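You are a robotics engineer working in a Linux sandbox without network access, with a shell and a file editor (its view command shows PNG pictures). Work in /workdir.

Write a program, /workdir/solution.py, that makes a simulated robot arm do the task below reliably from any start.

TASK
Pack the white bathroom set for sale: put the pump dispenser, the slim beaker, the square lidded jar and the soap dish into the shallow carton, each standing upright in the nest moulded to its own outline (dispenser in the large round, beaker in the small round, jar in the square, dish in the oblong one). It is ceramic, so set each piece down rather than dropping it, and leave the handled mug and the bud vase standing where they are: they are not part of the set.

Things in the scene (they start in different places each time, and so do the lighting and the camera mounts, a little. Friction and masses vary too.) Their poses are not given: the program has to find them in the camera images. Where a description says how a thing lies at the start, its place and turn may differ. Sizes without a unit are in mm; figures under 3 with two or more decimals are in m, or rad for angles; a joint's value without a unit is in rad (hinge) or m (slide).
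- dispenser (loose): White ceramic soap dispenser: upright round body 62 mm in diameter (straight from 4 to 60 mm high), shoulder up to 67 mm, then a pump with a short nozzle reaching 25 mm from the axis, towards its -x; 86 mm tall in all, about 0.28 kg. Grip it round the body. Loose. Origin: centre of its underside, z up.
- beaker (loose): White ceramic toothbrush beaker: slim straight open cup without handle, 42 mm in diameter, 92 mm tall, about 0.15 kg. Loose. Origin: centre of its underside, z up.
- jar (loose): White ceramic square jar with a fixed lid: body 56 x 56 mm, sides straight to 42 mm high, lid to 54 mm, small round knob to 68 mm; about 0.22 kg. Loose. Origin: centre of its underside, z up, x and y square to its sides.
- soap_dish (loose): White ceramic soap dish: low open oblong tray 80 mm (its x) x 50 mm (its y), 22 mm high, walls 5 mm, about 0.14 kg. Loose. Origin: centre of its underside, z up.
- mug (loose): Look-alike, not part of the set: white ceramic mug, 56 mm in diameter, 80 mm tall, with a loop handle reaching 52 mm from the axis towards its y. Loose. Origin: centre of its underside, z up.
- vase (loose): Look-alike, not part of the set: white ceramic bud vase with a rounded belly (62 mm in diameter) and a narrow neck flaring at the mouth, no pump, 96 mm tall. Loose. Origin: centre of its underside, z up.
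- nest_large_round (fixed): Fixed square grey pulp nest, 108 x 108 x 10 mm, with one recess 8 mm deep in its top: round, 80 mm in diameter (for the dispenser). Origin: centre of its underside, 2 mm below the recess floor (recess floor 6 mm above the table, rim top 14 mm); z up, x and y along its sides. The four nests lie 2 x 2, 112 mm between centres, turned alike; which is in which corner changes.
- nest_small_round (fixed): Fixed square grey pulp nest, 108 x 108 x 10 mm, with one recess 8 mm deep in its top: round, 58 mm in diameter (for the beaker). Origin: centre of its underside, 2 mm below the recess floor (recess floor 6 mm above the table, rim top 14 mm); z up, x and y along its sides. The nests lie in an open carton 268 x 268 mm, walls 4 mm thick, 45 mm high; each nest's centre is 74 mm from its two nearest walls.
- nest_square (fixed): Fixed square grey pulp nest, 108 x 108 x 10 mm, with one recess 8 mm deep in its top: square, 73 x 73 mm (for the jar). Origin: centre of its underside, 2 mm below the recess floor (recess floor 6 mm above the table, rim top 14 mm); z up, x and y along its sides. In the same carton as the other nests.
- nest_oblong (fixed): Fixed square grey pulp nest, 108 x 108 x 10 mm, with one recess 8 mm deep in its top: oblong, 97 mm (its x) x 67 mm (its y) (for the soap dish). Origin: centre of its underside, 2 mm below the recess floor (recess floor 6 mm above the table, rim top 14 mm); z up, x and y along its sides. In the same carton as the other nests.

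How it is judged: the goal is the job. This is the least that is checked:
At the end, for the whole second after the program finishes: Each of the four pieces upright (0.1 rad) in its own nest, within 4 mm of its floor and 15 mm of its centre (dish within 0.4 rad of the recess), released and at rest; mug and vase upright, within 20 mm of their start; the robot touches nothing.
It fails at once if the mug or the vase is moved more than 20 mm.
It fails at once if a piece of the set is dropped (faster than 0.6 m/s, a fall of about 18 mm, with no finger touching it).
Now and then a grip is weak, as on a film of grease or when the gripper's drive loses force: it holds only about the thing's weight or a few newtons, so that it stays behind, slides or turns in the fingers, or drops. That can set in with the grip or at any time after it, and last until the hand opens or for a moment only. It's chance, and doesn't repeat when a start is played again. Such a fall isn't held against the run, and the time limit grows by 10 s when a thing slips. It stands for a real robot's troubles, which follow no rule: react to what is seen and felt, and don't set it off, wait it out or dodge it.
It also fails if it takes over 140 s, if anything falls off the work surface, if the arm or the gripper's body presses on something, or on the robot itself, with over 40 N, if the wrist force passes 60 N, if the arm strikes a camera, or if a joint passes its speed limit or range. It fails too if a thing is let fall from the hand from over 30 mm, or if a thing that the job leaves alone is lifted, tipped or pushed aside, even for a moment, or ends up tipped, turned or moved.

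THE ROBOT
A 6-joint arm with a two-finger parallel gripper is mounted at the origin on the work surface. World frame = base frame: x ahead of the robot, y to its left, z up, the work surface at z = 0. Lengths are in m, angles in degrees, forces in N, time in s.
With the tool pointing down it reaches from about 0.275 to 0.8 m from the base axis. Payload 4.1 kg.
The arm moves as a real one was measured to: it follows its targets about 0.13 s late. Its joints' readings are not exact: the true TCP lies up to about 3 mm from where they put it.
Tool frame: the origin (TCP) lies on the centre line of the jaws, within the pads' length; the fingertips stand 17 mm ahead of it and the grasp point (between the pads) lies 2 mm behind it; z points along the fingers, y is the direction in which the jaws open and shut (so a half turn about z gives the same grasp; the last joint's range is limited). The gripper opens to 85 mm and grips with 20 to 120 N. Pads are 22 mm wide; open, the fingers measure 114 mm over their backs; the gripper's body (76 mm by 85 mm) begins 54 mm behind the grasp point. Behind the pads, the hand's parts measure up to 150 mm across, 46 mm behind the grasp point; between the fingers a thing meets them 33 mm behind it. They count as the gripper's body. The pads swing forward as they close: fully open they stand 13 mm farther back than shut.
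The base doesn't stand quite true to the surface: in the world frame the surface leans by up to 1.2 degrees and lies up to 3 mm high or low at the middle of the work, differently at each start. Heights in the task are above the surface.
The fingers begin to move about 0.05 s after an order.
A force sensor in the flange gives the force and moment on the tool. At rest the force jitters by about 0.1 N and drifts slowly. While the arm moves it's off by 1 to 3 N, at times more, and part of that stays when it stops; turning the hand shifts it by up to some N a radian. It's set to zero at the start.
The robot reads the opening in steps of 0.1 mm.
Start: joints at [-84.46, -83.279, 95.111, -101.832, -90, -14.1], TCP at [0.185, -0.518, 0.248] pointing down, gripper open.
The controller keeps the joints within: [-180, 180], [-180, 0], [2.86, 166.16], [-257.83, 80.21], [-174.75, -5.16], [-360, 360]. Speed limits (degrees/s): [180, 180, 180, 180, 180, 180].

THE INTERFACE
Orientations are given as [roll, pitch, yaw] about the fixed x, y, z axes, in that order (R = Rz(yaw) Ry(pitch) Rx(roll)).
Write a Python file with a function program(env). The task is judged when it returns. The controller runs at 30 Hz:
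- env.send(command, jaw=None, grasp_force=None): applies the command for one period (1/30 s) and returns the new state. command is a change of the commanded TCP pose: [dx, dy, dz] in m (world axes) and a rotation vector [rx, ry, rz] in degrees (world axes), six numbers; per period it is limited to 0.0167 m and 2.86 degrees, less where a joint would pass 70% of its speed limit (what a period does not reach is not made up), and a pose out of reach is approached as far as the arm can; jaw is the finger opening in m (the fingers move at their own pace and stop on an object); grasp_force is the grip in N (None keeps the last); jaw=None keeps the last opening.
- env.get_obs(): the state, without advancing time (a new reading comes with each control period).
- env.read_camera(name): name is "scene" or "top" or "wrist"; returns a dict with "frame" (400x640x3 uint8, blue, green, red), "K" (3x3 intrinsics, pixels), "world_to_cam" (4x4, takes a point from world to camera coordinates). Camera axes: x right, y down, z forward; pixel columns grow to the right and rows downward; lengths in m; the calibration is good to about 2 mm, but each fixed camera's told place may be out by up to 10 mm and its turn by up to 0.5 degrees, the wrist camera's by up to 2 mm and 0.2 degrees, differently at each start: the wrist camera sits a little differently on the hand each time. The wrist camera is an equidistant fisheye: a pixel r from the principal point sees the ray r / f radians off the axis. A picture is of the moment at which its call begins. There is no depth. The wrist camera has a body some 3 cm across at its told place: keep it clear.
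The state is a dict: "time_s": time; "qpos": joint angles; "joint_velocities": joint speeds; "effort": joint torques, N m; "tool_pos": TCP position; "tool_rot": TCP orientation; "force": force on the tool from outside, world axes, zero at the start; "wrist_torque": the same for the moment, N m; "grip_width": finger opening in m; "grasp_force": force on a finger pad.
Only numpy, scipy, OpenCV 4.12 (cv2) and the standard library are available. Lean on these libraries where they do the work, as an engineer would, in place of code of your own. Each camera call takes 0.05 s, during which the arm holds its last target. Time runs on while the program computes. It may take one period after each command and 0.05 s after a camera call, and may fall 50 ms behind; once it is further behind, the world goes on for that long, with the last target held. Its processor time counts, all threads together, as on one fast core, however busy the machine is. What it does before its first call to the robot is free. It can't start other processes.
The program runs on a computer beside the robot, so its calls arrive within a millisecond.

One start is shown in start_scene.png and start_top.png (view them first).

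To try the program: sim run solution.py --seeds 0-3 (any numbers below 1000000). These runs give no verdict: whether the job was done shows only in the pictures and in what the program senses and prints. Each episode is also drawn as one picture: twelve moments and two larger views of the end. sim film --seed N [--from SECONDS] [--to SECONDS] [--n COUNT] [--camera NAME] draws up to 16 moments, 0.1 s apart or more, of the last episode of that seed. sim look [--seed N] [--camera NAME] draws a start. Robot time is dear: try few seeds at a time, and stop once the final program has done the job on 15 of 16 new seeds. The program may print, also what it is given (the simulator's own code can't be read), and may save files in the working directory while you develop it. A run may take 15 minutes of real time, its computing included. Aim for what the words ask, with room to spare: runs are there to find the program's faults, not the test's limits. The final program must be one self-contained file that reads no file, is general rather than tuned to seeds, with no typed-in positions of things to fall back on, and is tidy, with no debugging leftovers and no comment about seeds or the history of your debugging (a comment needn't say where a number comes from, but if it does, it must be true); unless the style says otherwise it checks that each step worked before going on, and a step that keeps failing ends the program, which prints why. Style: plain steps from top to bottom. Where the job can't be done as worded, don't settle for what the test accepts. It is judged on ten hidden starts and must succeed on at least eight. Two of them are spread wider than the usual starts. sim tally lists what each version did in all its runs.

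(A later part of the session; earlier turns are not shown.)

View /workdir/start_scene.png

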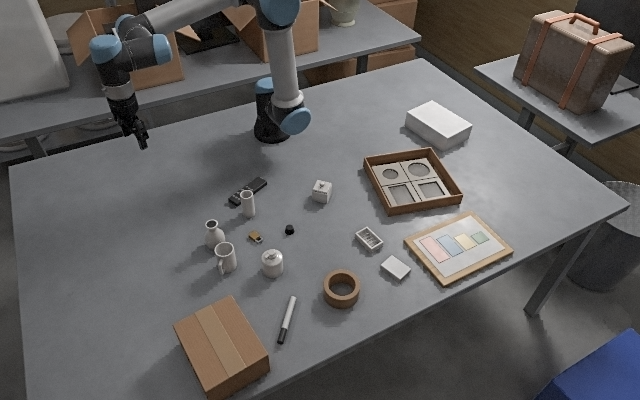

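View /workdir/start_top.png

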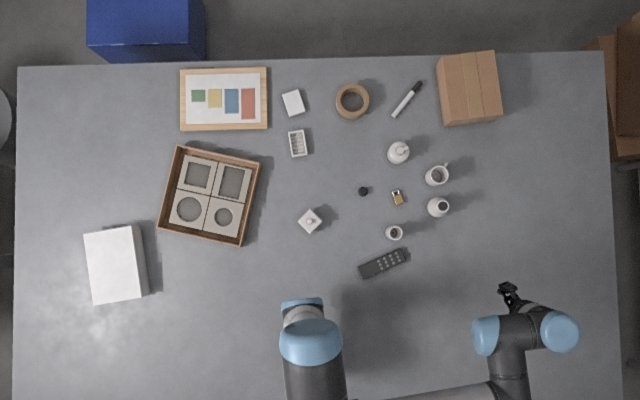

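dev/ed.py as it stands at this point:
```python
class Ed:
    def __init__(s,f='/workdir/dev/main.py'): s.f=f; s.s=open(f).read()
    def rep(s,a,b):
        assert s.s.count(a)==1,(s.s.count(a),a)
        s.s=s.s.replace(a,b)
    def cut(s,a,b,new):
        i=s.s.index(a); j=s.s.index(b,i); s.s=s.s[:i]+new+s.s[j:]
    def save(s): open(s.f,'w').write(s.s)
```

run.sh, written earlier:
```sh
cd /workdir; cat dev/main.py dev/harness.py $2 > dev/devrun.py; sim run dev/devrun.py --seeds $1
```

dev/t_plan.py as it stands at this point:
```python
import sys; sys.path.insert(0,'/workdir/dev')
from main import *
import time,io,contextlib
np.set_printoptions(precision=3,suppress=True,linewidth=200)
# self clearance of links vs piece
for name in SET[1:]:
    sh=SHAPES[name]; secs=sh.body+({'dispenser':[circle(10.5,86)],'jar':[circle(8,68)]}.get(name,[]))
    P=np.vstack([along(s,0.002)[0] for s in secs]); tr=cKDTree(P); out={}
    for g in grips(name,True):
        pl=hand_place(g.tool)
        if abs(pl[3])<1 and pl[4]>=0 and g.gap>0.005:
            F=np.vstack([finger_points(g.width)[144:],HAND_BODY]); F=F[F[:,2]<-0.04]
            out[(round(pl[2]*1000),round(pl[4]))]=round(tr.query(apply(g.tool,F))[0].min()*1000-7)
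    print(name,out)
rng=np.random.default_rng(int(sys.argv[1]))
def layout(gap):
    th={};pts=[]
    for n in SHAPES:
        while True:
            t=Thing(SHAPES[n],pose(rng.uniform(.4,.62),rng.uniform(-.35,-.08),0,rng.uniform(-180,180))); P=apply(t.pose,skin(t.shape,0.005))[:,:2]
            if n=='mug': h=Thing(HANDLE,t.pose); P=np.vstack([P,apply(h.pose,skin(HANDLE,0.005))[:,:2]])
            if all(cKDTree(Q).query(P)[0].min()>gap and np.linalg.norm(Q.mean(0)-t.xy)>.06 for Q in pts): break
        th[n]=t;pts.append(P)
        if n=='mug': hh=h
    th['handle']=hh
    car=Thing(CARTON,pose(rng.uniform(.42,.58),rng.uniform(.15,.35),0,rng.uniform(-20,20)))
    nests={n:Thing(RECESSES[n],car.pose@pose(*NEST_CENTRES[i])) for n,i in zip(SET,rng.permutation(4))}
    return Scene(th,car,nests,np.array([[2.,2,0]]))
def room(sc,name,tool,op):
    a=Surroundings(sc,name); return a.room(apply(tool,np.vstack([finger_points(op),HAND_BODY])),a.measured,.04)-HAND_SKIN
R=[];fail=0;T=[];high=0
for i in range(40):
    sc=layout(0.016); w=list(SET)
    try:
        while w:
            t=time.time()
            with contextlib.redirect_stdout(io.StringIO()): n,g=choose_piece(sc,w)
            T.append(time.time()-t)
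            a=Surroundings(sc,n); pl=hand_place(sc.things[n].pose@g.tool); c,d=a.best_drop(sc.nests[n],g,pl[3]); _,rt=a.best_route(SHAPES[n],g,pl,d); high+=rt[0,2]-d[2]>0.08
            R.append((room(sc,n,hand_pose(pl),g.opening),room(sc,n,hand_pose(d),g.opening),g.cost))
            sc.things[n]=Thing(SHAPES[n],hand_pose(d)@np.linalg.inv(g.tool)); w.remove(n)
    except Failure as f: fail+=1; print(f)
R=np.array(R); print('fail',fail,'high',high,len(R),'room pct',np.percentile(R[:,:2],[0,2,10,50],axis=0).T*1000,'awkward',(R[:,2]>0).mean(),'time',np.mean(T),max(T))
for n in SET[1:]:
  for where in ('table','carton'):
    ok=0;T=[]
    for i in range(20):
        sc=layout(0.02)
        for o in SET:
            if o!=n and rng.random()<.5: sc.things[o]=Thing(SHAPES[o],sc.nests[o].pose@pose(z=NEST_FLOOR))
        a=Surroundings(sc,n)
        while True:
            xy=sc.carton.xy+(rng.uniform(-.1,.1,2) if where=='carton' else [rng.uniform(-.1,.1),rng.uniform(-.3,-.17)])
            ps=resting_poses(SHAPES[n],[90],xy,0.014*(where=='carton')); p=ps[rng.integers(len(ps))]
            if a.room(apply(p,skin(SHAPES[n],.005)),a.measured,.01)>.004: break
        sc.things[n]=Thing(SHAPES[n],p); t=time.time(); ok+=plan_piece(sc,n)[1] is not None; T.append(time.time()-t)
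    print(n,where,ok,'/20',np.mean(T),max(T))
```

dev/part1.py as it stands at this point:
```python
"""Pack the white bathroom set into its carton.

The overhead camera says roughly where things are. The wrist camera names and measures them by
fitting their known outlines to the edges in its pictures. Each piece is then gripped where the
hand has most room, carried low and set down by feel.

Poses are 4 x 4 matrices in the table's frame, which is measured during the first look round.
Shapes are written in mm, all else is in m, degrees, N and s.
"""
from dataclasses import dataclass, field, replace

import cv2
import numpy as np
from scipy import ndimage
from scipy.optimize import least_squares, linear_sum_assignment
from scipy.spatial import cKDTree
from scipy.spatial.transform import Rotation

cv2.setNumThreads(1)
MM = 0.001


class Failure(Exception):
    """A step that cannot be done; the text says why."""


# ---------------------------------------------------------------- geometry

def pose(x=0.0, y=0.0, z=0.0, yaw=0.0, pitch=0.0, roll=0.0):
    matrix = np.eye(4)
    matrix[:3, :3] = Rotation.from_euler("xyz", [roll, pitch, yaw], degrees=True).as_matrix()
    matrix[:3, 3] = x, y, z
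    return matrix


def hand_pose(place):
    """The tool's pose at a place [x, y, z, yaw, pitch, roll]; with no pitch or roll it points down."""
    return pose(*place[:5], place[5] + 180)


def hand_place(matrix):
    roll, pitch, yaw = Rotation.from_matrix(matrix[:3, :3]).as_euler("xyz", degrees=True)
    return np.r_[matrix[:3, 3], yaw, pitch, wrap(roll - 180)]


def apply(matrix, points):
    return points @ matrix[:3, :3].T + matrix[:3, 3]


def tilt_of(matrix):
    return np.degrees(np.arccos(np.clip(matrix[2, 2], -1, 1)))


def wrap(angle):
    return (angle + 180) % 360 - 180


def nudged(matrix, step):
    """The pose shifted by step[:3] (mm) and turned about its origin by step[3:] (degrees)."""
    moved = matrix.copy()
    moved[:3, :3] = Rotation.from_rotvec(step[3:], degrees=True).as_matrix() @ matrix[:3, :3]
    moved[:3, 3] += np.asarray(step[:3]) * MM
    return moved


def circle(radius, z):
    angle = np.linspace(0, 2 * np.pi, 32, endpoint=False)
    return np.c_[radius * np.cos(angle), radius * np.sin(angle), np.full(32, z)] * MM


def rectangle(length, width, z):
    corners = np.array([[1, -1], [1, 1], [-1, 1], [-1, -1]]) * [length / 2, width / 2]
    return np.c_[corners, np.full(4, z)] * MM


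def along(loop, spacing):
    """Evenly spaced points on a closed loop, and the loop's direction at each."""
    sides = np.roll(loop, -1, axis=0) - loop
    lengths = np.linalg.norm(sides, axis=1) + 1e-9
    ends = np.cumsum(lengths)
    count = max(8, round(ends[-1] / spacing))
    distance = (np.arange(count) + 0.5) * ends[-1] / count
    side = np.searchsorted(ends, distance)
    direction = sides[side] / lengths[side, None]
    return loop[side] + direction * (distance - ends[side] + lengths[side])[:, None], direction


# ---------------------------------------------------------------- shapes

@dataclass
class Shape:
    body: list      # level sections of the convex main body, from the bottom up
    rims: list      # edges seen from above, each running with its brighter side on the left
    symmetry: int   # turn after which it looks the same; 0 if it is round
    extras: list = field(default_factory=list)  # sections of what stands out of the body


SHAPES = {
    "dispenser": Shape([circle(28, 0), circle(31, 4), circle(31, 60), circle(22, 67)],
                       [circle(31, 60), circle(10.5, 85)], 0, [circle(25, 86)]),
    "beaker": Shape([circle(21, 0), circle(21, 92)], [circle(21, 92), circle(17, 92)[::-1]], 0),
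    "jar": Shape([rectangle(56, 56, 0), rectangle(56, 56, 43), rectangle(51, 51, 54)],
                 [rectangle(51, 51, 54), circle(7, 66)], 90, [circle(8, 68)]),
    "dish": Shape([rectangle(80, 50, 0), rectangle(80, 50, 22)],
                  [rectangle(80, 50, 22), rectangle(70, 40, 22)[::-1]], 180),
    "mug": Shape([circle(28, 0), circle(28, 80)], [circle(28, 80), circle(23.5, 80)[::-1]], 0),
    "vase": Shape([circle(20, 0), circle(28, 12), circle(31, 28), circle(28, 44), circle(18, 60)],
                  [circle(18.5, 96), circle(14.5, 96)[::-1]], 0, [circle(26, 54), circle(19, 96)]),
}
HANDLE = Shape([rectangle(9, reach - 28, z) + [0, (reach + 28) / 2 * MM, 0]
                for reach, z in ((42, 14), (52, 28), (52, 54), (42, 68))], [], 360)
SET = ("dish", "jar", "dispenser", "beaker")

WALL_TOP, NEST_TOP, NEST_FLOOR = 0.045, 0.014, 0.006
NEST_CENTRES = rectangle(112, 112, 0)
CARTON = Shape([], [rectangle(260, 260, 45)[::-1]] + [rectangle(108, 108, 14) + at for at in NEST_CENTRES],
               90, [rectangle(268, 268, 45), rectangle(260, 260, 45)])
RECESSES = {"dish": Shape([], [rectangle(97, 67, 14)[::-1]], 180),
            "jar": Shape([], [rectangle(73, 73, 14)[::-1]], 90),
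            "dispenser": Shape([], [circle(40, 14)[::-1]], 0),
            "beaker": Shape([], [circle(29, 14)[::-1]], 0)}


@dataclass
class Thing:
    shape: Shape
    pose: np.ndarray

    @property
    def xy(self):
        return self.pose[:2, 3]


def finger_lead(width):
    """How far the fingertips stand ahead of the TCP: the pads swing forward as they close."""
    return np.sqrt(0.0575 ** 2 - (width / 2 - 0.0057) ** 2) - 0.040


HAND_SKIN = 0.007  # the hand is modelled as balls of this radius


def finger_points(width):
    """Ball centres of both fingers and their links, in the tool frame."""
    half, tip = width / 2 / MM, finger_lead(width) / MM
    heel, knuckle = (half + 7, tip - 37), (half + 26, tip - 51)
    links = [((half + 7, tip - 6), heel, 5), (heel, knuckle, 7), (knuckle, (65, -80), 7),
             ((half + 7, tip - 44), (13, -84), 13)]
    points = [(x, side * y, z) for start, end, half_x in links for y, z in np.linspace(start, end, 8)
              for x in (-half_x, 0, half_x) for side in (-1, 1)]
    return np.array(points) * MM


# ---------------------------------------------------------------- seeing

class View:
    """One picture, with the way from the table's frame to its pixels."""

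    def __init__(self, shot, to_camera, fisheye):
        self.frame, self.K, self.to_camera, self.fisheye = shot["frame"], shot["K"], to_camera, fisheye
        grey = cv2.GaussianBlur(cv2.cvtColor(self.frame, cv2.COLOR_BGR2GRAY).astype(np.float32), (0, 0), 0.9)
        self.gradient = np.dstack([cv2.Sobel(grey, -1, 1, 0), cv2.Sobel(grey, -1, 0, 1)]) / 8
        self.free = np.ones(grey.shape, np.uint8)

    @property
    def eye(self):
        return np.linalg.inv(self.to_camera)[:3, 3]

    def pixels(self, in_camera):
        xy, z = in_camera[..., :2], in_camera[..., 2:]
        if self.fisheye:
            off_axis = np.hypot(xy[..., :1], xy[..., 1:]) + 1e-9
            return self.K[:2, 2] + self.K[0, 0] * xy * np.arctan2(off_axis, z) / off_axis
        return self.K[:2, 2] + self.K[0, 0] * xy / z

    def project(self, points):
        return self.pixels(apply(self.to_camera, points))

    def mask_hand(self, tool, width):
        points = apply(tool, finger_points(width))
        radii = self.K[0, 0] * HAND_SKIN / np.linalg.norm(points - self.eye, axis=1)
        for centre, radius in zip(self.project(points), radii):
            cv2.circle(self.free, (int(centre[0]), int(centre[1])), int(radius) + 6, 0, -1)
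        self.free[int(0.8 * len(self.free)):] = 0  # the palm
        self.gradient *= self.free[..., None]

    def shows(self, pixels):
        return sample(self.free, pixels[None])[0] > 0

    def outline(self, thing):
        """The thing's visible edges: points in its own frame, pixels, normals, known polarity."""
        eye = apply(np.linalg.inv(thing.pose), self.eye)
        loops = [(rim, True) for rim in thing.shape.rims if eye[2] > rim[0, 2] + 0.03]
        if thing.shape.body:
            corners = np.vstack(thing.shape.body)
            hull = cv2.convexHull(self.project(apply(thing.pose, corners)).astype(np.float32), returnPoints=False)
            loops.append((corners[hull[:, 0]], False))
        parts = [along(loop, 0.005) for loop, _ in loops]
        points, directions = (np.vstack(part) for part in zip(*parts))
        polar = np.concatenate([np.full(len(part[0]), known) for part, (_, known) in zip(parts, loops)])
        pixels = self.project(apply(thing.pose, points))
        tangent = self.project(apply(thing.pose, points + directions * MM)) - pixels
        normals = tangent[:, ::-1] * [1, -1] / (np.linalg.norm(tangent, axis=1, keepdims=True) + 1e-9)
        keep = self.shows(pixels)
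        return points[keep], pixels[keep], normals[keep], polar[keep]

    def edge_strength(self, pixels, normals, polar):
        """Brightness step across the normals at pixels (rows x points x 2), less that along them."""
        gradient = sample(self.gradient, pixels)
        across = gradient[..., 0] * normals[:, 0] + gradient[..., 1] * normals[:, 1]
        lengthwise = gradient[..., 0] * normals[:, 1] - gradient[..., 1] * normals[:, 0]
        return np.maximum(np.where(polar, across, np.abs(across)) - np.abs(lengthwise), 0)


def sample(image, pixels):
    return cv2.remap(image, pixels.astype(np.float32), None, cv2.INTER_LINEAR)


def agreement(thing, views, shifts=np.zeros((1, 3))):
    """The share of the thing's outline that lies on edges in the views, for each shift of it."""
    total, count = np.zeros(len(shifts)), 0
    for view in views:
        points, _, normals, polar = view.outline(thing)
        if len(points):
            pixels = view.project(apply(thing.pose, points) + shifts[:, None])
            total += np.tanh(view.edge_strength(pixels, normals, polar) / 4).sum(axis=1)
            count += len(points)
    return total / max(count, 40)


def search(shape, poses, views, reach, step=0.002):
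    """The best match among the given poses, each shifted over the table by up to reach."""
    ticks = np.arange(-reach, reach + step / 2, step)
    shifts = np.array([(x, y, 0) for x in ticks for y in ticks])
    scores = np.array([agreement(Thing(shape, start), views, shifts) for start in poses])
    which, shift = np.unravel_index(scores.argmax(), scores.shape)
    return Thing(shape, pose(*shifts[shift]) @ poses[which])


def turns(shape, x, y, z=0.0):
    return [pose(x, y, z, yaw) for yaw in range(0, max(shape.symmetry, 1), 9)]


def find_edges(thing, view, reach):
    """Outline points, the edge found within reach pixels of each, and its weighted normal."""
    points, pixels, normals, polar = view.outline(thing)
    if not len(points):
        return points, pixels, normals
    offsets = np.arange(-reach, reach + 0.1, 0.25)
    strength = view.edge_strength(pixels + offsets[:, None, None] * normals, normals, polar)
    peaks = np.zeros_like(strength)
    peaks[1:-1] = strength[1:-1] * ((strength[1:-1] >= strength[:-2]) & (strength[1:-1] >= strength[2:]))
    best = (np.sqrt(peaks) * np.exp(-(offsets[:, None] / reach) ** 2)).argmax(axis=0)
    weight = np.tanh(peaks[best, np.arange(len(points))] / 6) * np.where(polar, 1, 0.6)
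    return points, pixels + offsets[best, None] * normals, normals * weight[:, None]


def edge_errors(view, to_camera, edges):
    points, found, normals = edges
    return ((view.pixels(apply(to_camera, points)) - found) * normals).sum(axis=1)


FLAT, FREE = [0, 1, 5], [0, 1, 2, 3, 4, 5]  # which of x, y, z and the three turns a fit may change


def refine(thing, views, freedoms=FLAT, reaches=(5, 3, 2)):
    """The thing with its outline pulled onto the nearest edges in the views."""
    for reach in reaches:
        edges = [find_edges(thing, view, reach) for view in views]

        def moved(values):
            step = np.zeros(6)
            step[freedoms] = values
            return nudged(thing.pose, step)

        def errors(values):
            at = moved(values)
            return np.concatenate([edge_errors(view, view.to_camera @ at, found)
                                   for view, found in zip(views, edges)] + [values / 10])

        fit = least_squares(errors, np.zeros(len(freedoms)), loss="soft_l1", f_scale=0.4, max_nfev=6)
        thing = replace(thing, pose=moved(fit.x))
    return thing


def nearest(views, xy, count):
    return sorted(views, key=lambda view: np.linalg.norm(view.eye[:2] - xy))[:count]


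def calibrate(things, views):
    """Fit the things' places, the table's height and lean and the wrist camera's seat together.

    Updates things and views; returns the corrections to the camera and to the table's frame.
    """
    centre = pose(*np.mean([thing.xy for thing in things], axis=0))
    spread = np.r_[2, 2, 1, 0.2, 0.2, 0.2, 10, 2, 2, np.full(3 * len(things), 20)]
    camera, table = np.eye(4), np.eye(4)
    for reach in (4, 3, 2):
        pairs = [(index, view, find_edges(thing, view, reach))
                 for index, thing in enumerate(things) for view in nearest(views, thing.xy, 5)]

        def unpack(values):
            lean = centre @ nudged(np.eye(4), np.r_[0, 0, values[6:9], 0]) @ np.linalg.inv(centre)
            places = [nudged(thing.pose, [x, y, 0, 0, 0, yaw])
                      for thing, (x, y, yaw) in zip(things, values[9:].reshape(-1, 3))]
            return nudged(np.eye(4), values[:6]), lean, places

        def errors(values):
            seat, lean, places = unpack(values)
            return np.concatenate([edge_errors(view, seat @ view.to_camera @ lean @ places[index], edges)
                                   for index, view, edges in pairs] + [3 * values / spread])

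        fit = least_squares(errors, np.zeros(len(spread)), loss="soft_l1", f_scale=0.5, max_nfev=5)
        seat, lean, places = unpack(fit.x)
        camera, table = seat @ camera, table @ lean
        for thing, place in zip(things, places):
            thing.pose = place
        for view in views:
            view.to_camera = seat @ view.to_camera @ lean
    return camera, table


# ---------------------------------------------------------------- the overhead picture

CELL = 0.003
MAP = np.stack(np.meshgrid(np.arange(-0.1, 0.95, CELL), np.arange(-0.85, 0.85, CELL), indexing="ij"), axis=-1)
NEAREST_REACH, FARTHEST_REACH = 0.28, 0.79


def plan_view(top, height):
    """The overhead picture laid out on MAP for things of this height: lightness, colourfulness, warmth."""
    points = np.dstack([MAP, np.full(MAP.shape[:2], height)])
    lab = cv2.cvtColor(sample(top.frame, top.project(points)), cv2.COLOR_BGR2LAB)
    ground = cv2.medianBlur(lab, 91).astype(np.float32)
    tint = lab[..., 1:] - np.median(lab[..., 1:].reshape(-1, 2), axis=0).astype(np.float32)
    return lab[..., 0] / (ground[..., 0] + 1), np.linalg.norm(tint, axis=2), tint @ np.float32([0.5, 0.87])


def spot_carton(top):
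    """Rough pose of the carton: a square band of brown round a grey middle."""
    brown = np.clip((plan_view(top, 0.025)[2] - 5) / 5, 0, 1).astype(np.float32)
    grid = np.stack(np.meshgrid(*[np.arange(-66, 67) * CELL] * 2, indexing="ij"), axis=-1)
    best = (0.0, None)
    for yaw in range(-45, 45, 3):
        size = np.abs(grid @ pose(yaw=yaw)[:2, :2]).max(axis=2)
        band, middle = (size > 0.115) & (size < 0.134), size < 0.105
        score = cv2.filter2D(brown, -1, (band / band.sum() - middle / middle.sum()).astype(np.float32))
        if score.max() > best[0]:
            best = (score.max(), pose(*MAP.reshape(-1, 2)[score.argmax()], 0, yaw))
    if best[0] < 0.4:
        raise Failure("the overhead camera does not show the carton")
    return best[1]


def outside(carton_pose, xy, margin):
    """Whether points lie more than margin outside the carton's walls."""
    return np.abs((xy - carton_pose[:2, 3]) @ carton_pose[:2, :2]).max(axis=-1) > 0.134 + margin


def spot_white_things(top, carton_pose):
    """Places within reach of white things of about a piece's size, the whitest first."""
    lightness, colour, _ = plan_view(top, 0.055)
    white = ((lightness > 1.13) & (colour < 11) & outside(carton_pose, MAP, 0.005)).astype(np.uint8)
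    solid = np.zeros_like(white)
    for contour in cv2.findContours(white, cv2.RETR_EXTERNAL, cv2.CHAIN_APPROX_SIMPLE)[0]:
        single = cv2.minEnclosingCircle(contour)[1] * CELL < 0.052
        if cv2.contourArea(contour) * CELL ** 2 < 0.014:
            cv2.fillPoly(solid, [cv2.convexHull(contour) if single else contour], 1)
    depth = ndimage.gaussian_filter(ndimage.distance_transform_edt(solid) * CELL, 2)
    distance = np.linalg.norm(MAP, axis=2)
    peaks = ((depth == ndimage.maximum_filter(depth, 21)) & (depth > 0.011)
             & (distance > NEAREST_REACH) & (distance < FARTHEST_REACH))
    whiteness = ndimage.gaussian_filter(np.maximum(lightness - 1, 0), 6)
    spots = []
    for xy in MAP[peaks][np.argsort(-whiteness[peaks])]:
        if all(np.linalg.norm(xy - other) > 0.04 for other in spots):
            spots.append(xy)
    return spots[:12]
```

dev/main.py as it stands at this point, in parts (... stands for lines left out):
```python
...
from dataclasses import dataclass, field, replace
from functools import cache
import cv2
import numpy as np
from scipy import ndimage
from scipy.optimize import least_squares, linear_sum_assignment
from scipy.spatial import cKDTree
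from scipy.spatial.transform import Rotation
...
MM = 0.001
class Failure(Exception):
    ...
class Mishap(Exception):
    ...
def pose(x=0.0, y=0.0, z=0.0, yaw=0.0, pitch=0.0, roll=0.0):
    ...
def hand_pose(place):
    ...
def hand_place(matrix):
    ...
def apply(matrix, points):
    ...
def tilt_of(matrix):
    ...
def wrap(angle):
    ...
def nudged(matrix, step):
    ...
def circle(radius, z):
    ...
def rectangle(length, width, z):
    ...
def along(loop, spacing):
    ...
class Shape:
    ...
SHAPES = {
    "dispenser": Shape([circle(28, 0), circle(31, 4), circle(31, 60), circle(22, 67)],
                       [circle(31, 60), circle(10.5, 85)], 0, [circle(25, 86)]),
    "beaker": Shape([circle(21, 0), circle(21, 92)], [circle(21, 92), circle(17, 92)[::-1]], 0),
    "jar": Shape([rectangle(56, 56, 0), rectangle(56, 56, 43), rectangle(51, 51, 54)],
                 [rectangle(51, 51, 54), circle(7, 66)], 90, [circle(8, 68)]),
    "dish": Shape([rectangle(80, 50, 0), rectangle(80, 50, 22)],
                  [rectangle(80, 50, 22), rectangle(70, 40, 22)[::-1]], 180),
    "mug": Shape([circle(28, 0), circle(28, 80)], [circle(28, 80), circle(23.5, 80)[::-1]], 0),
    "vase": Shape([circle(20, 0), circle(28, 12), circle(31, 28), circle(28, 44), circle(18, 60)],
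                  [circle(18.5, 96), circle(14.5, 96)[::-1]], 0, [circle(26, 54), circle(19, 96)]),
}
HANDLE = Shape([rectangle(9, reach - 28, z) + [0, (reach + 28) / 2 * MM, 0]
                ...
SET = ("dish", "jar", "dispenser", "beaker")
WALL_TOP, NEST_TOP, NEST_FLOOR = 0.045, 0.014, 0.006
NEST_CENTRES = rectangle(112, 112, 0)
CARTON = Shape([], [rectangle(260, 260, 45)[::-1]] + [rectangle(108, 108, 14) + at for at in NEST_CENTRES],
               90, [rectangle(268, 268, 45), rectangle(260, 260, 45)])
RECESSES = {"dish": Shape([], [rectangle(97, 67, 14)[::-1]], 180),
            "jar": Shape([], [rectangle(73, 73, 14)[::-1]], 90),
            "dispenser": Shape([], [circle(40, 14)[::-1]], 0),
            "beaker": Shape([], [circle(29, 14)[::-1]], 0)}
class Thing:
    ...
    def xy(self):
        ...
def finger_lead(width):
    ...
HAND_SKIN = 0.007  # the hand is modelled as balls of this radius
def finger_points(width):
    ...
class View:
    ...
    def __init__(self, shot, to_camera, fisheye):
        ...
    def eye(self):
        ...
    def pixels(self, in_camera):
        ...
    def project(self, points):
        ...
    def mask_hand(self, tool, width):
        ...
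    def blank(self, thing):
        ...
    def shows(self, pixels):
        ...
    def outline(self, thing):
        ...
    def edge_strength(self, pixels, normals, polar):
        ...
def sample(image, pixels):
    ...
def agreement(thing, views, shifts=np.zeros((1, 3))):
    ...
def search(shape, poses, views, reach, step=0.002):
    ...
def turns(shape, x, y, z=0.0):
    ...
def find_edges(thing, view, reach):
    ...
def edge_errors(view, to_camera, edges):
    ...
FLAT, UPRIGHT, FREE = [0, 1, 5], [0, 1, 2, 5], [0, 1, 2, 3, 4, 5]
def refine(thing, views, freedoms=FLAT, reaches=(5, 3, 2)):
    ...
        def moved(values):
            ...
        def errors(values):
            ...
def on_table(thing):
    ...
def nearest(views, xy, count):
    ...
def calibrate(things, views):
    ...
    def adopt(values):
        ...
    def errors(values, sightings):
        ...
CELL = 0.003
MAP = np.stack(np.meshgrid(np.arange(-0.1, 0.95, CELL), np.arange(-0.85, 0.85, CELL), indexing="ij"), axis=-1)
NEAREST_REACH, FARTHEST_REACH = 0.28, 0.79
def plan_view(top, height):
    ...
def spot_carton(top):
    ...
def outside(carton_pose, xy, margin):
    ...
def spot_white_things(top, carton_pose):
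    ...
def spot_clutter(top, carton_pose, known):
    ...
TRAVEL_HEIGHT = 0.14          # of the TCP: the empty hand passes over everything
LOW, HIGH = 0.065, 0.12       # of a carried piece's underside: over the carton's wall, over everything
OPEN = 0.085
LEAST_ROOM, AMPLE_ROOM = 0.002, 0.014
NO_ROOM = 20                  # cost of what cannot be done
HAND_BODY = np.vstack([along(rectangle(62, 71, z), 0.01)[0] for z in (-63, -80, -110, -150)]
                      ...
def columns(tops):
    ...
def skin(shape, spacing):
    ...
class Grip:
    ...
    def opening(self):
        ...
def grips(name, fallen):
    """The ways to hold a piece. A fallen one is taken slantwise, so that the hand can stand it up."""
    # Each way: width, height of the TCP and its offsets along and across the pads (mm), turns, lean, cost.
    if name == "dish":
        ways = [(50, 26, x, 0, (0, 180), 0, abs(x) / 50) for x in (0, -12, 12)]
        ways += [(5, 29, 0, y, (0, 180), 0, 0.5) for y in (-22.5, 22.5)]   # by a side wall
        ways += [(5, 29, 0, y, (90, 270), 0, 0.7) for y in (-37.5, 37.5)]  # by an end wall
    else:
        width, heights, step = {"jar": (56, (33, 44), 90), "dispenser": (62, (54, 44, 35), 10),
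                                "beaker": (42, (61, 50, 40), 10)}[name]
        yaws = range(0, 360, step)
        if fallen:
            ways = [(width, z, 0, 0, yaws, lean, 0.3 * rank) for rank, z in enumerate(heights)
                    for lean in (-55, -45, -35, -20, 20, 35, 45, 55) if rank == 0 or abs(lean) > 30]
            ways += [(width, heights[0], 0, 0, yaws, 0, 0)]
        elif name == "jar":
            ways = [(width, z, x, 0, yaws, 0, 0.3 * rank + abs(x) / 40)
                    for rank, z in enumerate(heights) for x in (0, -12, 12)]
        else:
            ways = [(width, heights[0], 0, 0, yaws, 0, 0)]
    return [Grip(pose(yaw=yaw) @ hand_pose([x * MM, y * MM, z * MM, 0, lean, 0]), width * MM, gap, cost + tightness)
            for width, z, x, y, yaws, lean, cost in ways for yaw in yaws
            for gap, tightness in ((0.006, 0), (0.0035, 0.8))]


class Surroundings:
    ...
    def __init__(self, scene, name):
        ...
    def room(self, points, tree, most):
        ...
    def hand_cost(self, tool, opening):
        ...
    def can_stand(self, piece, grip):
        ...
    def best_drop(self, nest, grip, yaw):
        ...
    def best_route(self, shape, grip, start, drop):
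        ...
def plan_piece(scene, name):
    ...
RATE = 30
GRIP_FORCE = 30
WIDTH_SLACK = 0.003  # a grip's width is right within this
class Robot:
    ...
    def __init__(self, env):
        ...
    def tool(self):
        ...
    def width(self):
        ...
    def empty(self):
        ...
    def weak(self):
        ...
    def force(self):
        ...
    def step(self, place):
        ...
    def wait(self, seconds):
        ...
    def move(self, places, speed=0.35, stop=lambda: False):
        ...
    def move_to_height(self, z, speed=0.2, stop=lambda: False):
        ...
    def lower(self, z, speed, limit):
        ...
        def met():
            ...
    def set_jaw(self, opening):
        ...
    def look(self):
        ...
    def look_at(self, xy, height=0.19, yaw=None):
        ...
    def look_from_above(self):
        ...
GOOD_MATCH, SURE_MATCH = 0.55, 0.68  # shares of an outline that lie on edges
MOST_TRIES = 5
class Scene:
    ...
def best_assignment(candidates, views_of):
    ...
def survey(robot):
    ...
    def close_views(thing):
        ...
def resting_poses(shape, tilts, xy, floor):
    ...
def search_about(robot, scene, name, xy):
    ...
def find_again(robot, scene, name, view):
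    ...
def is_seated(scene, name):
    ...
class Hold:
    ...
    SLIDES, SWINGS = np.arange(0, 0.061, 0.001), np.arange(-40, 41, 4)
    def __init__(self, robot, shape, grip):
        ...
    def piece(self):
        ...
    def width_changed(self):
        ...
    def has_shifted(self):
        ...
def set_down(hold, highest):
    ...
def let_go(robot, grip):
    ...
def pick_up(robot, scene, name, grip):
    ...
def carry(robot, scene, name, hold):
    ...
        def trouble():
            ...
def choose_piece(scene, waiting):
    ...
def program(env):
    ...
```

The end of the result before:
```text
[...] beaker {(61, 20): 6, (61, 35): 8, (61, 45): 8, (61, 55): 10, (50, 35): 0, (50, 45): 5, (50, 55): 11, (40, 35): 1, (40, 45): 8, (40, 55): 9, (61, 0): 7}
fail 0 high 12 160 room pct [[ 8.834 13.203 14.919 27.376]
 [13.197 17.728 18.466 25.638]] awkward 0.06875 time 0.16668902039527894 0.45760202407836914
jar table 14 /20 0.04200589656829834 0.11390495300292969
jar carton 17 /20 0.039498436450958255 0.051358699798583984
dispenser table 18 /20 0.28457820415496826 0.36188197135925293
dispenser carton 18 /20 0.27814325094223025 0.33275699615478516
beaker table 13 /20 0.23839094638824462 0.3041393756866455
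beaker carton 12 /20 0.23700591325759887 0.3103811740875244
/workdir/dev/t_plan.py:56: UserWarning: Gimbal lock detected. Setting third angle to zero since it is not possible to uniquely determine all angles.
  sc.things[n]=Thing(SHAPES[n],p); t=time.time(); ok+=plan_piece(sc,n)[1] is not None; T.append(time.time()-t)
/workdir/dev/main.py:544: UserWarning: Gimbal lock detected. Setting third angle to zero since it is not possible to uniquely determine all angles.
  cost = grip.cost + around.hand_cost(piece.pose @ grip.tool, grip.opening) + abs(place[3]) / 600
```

```bash
cd /workdir; python3 - <<'E'
import sys; sys.path.insert(0,'/workdir/dev')
from ed import Ed
e=Ed()
e.rep('''    roll, pitch, yaw = Rotation.from_matrix(matrix[:3, :3]).as_euler("xyz", degrees=True)
    return np.r_[matrix[:3, 3], yaw, pitch, wrap(roll - 180)]
''','''    (xx, _, _), (yx, _, _), (zx, zy, zz) = matrix[:3, :3]
    return np.r_[matrix[:3, 3], np.degrees(np.arctan2([yx, -zx, -zy], [xx, np.hypot(xx, yx), -zz]))]
''')
e.rep('if rank == 0 or abs(lean) > 30','if rank == 0 or abs(lean) >= 45')
e.save()
E
sed -i 's/^for i in range(40)/for i in range(2)/' dev/t_plan.py; cat >> dev/t_plan.py <<'E'
print(hand_place(hand_pose([1,2,3,40,20,-10])))
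n='beaker'
for i in range(25):
    sc=layout(0.02); a=Surroundings(sc,n); where='carton' if i%2 else 'table'
    while True:
        xy=sc.carton.xy+(rng.uniform(-.1,.1,2) if where=='carton' else [rng.uniform(-.1,.1),rng.uniform(-.3,-.17)])
        ps=resting_poses(SHAPES[n],[90],xy,0.014*(where=='carton')); p=ps[rng.integers(len(ps))]
        if a.room(apply(p,skin(SHAPES[n],.005)),a.measured,.01)>.004: break
    sc.things[n]=Thing(SHAPES[n],p)
    if plan_piece(sc,n)[1] is None:
        L=[]
        for g in grips(n,True):
            t=p@g.tool; pl=hand_place(t)
            if abs(pl[5])<1 and abs(pl[4])<60 and abs(pl[3])<135 and g.gap<.005:
                P=apply(t,np.vstack([finger_points(g.opening),HAND_BODY]))
                L.append((round(pl[4]),round(np.linalg.norm(apply(t,np.array([0,0,-.26]))[:2]),2).item(),round(room(sc,n,t,g.opening)*1000),round(P[:,2].min()*1000-7),round(a.best_drop(sc.nests[n],g,pl[3])[0])))
        print(where,xy,L[:7])
E
OMP_NUM_THREADS=1 python3 dev/t_plan.py 1 | tail -14
```

```text
beaker {(61, 20): 6, (61, 35): 8, (61, 45): 8, (61, 55): 10, (50, 45): 5, (50, 55): 11, (40, 45): 8, (40, 55): 9, (61, 0): 7}
fail 0 high 1 8 room pct [[22.808 22.901 23.275 29.75 ]
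 [18.384 18.82  20.565 25.738]] awkward 0.0 time 0.12885332107543945 0.26760315895080566
jar table 16 /20 0.041886556148529056 0.13450074195861816
jar carton 12 /20 0.021855866909027098 0.03466439247131348
dispenser table 18 /20 0.12143181562423706 0.16187739372253418
dispenser carton 15 /20 0.10468268394470215 0.13776588439941406
beaker table 16 /20 0.10673279762268066 0.14722847938537598
beaker carton 10 /20 0.08612269163131714 0.1382889747619629
[  1.   2.   3.  40.  20. -10.]
table [0.465 0.073] [(35, 0.64, -6, 4, 1), (45, 0.67, -5, 5, 1), (55, 0.7, -5, 5, 0), (35, 0.62, -5, 4, 1), (45, 0.66, -5, 5, 1), (35, 0.61, -5, 4, 1), (45, 0.65, -5, 5, 1)]
carton [0.605 0.355] [(35, 0.87, 12, 18, 1), (45, 0.9, 6, 19, 1), (55, 0.93, -3, 19, 0), (35, 0.85, 15, 18, 1), (45, 0.89, 10, 19, 1), (35, 0.84, 19, 18, 1), (45, 0.88, 12, 19, 1)]
carton [0.533 0.389] [(35, 0.82, 12, 18, 1), (45, 0.86, 7, 19, 1), (55, 0.88, -3, 19, 0), (35, 0.81, 14, 18, 1), (45, 0.84, 9, 19, 1), (35, 0.8, 17, 18, 1), (45, 0.83, 10, 19, 1)]
table [0.494 0.085] [(35, 0.66, -5, 4, 1), (45, 0.69, -5, 5, 1), (55, 0.72, -6, 5, 0), (35, 0.65, -5, 4, 1), (45, 0.68, -5, 5, 1), (35, 0.64, -5, 4, 1), (45, 0.67, -6, 5, 1)]
```

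```bash
cd /workdir; cat > dev/inject.py <<'E'

# ---- dev fault injection: open the jaws for a moment as a piece nears the carton's wall
_send=Rec.send; _carry=carry; J=dict(on=False,n=0,open=0,done=set()); rng=np.random.default_rng()
def carry(robot,scene,name,hold):
    J.update(on=name in WHO and name not in J['done'] and J['n']<2,robot=robot,scene=scene,name=name,m=rng.uniform(*MARGIN))
    try: return _carry(robot,scene,name,hold)
    finally: J['on']=False
def send(s,c,jaw=None,grasp_force=None):
    if J['on'] and np.hypot(c[0],c[1])>0.001 and not outside(J['scene'].carton.pose,J['robot'].tool[:2,3],J['m']):
        J.update(on=False,open=5,w=J['robot'].width+0.003,n=J['n']+1); J['done'].add(J['name']); print('INJECT',J['name'],J['m'],J['robot'].state['time_s'])
    if J['open']>0: J['open']-=1; jaw=J['w']
    return _send(s,c,jaw,grasp_force)
Rec.send=send
WHO=('beaker','jar'); MARGIN=(0.01,0.06)
E
sh dev/run.sh 39-41 dev/inject.py | grep -v -e 'in hand 0 0' 
```

```text
seed 39: ran (47.85 s, 4.6 s of it while the program computed)
  peaks (forces smoothed over 0.04 s; joint_speed as a share of its limit): {'wrist_N': 10.64, 'joint_speed': 0.52}
  printed:
    {'dispenser': 0.94, 'beaker': 0.92, 'jar': 0.86, 'dish': 0.96, 'mug': 0.89, 'vase': 0.77} 7 [ 0.014  0.015  1.    -0.005] [ 0.348 -0.633  0.   ]
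    dish {'dish': 0.3, 'jar': 0.27, 'dispenser': 0.39, 'beaker': 0.38}
      pre [-0.1    0.002] [0.927] [ 0.671 -0.146  0.026 10.637 -0.    -0.   ] 0.0 20.3167
      in hand 1 0 0.93 0.93 0.0491 34
      route [ 0.671 -0.146  0.091 10.512 -0.    -0.   ] [ 0.592  0.123  0.091  2.037 -0.    -0.   ] [ 0.514  0.312  0.032 -6.438 -0.    -0.   ]
      set down 0.4 0.4 [-0.071  0.385  1.606] 0.0491
      seen dish [ 0.229 -0.329] [0.943] 32.2833
    jar {'jar': 0.27, 'dispenser': 0.39, 'beaker': 0.38}
      pre [0.136 0.147] [0.857] [  0.552  -0.054   0.033 -20.46   -0.     -0.   ] 0.0 34.2167
      route [  0.552  -0.054   0.098 -20.715  -0.     -0.   ] [  0.477   0.136   0.098 -13.576  -0.     -0.   ] [ 0.403  0.325  0.039 -6.438 -0.    -0.   ]
    INJECT jar 0.031076050938786758 39.8333
      TROUBLE 39.9 [  0.48    0.129   0.098 -13.807   0.     -0.   ] 0.056979999999999996 [-1.51   0.578  1.108]
      in hand 14 -16 0.52 0.21 0.0549 31
      route [  0.48    0.129   0.111 -13.807 -16.     -0.   ] [  0.439   0.227   0.111 -10.122 -16.     -0.   ] [  0.399   0.325   0.052  -6.438 -16.     -0.   ]
      in hand 26 -12 0.35 0.15 0.0549 32
      route [  0.399   0.325   0.124  -6.438 -12.     -0.   ] [  0.402   0.325   0.124  -6.438 -12.     -0.   ] [  0.405   0.325   0.065  -6.438 -12.     -0.   ]
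      in hand 30 -16 0.5 0.35 0.0549 32
      route [  0.405   0.325   0.128  -6.438 -16.     -0.   ] [  0.403   0.325   0.128  -6.438 -16.     -0.   ] [  0.401   0.325   0.069  -6.438 -16.     -0.   ]
      in hand 29 -12 0.35 0.25 0.0549 32
      route [  0.401   0.325   0.127  -6.438 -12.     -0.   ] [  0.403   0.325   0.127  -6.438 -12.     -0.   ] [  0.405   0.324   0.068  -6.438 -12.     -0.   ]
      in hand 30 -16 0.51 0.36 0.0549 32
    Stopped: the jar keeps shifting in the fingers on the way to its nest.
    rec e7b92
seed 40: ran (99.63 s, 6.02 s of it while the program computed)
  peaks (forces smoothed over 0.04 s; joint_speed as a share of its limit): {'wrist_N': 13.74, 'joint_speed': 0.58}
  printed:
    {'dispenser': 0.8, 'beaker': 0.94, 'jar': 0.89, 'dish': 0.97, 'mug': 0.93, 'vase': 0.79} 9 [-0.013 -0.009  1.     0.006] [-1.628  0.084  0.   ]
    dispenser {'dish': 0.61, 'jar': 0.58, 'dispenser': 0.12, 'beaker': 0.56}
      pre [-0.06 -0.38] [0.768] [ 0.595 -0.056  0.054  1.885 -0.    -0.   ] 0 23.275
      route [ 0.595 -0.056  0.119 -5.848 -0.    -0.   ] [ 0.564  0.056  0.119 -2.911 -0.    -0.   ] [ 0.533  0.168  0.06   0.027 -0.    -0.   ]
      set down 0.5 0.5 [ 0.277 -0.031  1.344] 0.0608
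      seen dispenser [-0.031 -0.094] [0.831] 33.8083
    dish {'dish': 0.61, 'jar': 0.57, 'beaker': 0.38}
      pre [-0.131 -0.009] [0.974] [  0.563  -0.2     0.026 -49.649  -0.     -0.   ] 0.0 35.7833
      in hand 2 0 0.95 0.95 0.0491 34
      route [  0.563  -0.2     0.091 -49.725  -0.     -0.   ] [  0.334  -0.081   0.091 -32.349  -0.     -0.   ] [  0.425   0.197   0.032 -14.973  -0.     -0.   ]
      in hand 1 4 0.89 0.88 0.0491 34
      set down 0.3 0.3 [ 0.515 -0.083  1.308] 0.0491
      seen dish [ 0.322 -0.029] [0.971] 48.1833
    jar {'jar': 0.57, 'beaker': 0.38}
      pre [-0.307 -0.286] [0.801] [  0.47   -0.436   0.033 -41.194  -0.     -0.   ] 0.0 50.8
      route [  0.47   -0.436   0.098 -41.513  -0.     -0.   ] [  0.676   0.      0.098 -28.243  -0.     -0.   ] [  0.562   0.276   0.039 -14.973  -0.     -0.   ]
    INJECT jar 0.04348634719636207 58.8833
      TROUBLE 58.95 [  0.639   0.195   0.098 -19.738   0.     -0.   ] 0.056979999999999996 [ 1.263 -2.154  1.95 ]
      in hand 0 8 0.07 0.06 0.0 0
    The jar needs another try: it slipped out of the fingers.
      seen jar [ 84.233 -83.21 ] [0.18] 61.8
      search 0.7564462160905039 (array([0.68 , 0.188, 0.004]), np.float64(3.791133376788314)) 64.75
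    beaker {'jar': 0.95, 'beaker': 0.56}
      pre [-0.201 -0.162] [0.906] [ 0.489 -0.281  0.061  2.327 -0.    -0.   ] 0 67.4
      route [ 0.489 -0.281  0.126 32.433 -0.    -0.   ] [ 0.311  0.132  0.126 33.73  -0.    -0.   ] [ 0.454  0.305  0.067 35.027 -0.    -0.   ]
    INJECT beaker 0.03442211546433331 74.8833
      TROUBLE 74.95 [ 0.311  0.153  0.126 33.824  0.    -0.   ] 0.042032 [0.963 1.274 0.883]
      in hand 41 0 0.55 0.29 0.0397 32
      route [ 0.311  0.153  0.167 33.824  0.    -0.   ] [ 0.382  0.229  0.167 34.425  0.    -0.   ] [ 0.454  0.305  0.108 35.027  0.    -0.   ]
      in hand 46 0 0.54 0.52 0.0397 32
      set down -3.1 37.9 [-0.107 -1.149  1.546] 0.0397
      seen beaker [3.669 3.864] [0.914] 82.3167
    jar {'jar': 0.95}
      pre [ 0.519 -1.486] [0.7] [  0.67    0.197   0.037 -36.479  -2.215  -3.077] 0.3 84.0333
      route [  0.67    0.195   0.098 -35.279  -0.     -0.   ] [  0.61    0.237   0.098 -25.126  -0.     -0.   ] [  0.55    0.279   0.039 -14.973  -0.     -0.   ]
      in hand 1 0 0.67 0.67 0.0564 32
      set down 6.3 6.3 [-0.204 -0.816  0.629] 0.0564
      seen jar [-2.641  0.421] [0.612] 93.7333
      search 0.7763590213690741 (array([0.558, 0.278, 0.01 ]), np.float64(4.08669434529304)) 96.8167
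      seen dish [ 0.322 -0.027] [0.993] 98.2083
      seen jar [-4.729  2.144] [0.693] 98.2083
      seen dispenser [ 0.127 -0.028] [0.931] 98.2083
      seen beaker [3.8   4.093] [0.926] 98.2083
    All four pieces stand in their nests.
    rec ea67c
seed 41: ran (93.62 s, 8.15 s of it while the program computed)
  peaks (forces smoothed over 0.04 s; joint_speed as a share of its limit): {'wrist_N': 9.09, 'joint_speed': 0.54}
  printed:
    {'dispenser': 0.81, 'beaker': 0.85, 'jar': 0.84, 'dish': 0.99, 'mug': 0.95, 'vase': 0.84} 11 [ 0.003 -0.019  1.     0.001] [-0.601 -0.936  0.   ]
    dish {'dish': 0.35, 'jar': 0.46, 'dispenser': 0.24, 'beaker': 0.28}
      pre [0.026 0.082] [0.955] [ 0.595 -0.361  0.026  8.682 -0.    -0.   ] 0.0 30.2417
      route [ 0.595 -0.361  0.091  8.759 -0.    -0.   ] [ 0.718 -0.083  0.091 10.122 -0.    -0.   ] [ 0.522  0.195  0.032 11.486 -0.    -0.   ]
      set down 0.1 0.1 [ 0.365 -2.415  0.015] 0.049
      seen dish [ 0.125 -0.112] [0.963] 43.1083
    dispenser {'jar': 0.46, 'dispenser': 0.24, 'beaker': 0.28}
      pre [0.053 0.135] [0.871] [ 0.447 -0.096  0.054  1.572 -0.    -0.   ] 0 44.8167
      route [ 0.447 -0.096  0.119 -7.356 -0.    -0.   ] [  0.488   0.116   0.119 -10.435  -0.     -0.   ] [  0.609   0.327   0.06  -13.514  -0.     -0.   ]
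      set down 1.3 1.3 [ 0.204 -1.133  1.173] 0.0608
      seen dispenser [-0.207  0.358] [0.907] 56.45
    jar {'jar': 0.46, 'beaker': 0.28}
      pre [0.142 0.064] [0.795] [ 0.45  -0.376  0.033 22.84  -0.    -0.   ] 0.0 59.3167
      route [ 0.45  -0.376  0.098 22.511 -0.    -0.   ] [ 0.315 -0.156  0.098 16.998 -0.    -0.   ] [ 0.5    0.305  0.039 11.486 -0.    -0.   ]
    INJECT jar 0.02995347655931898 67.2333
      TROUBLE 67.3 [ 0.438  0.195  0.098 12.575  0.    -0.   ] 0.056831999999999994 [-3.378 -0.407  3.608]
      in hand 7 -8 0.39 0.09 0.0 0
    The jar needs another try: it slipped out of the fingers.
      seen jar [ -67.199 -111.354] [0.248] 69.8833
      search 0.663215009098761 (array([0.378, 0.171, 0.004]), np.float64(5.498571995326213)) 72.8333
      search 0.8024015768921782 (array([0.405, 0.177, 0.022]), np.float64(85.72296877617354)) 72.8333
    beaker {'jar': 2.88, 'beaker': 0.28}
      pre [ 0.099 -0.034] [0.87] [ 0.595 -0.232  0.061  2.549 -0.    -0.   ] 0 77.3167
      route [ 0.595 -0.232  0.126 31.367 -0.    -0.   ] [ 0.733 -0.047  0.126 28.926 -0.    -0.   ] [ 0.632  0.217  0.067 26.486 -0.    -0.   ]
    INJECT beaker 0.02019275691100212 84.7333
      TROUBLE 84.8 [ 0.669  0.162  0.126 26.938  0.    -0.   ] 0.043067999999999995 [1.466 1.773 1.456]
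      in hand 28 0 0.44 0.15 0.0422 30
      route [ 0.669  0.162  0.154 26.938  0.    -0.   ] [ 0.65   0.19   0.154 26.712  0.    -0.   ] [ 0.632  0.217  0.095 26.486  0.    -0.   ]
      in hand 46 12 0.57 0.45 0.0422 30
      route [ 0.632  0.217  0.171 26.486 12.    -0.   ] [ 0.636  0.219  0.171 26.486 12.    -0.   ] [ 0.64   0.221  0.112 26.486 12.    -0.   ]
      in hand 45 24 0.49 0.06 0.0422 30
      route [ 0.64   0.221  0.17  26.486 24.    -0.   ] [ 0.64   0.221  0.17  26.486 24.    -0.   ] [ 0.64   0.221  0.111 26.486 24.    -0.   ]
      in hand 18 -4 0.29 -0.06 0.0422 30
      route [ 0.64   0.221  0.142 26.486 -4.    -0.   ] [ 0.632  0.217  0.142 26.486 -4.    -0.   ] [ 0.624  0.213  0.083 26.486 -4.    -0.   ]
      in hand 34 0 0.52 0.16 0.0422 30
    Stopped: the beaker keeps shifting in the fingers on the way to its nest.
    rec 6806b
seed 39 drawn, picture: /workdir/pics/film_18_39.png
seed 40 drawn, picture: /workdir/pics/film_18_40.png
seed 41 drawn, picture: /workdir/pics/film_18_41.png
3 run
```

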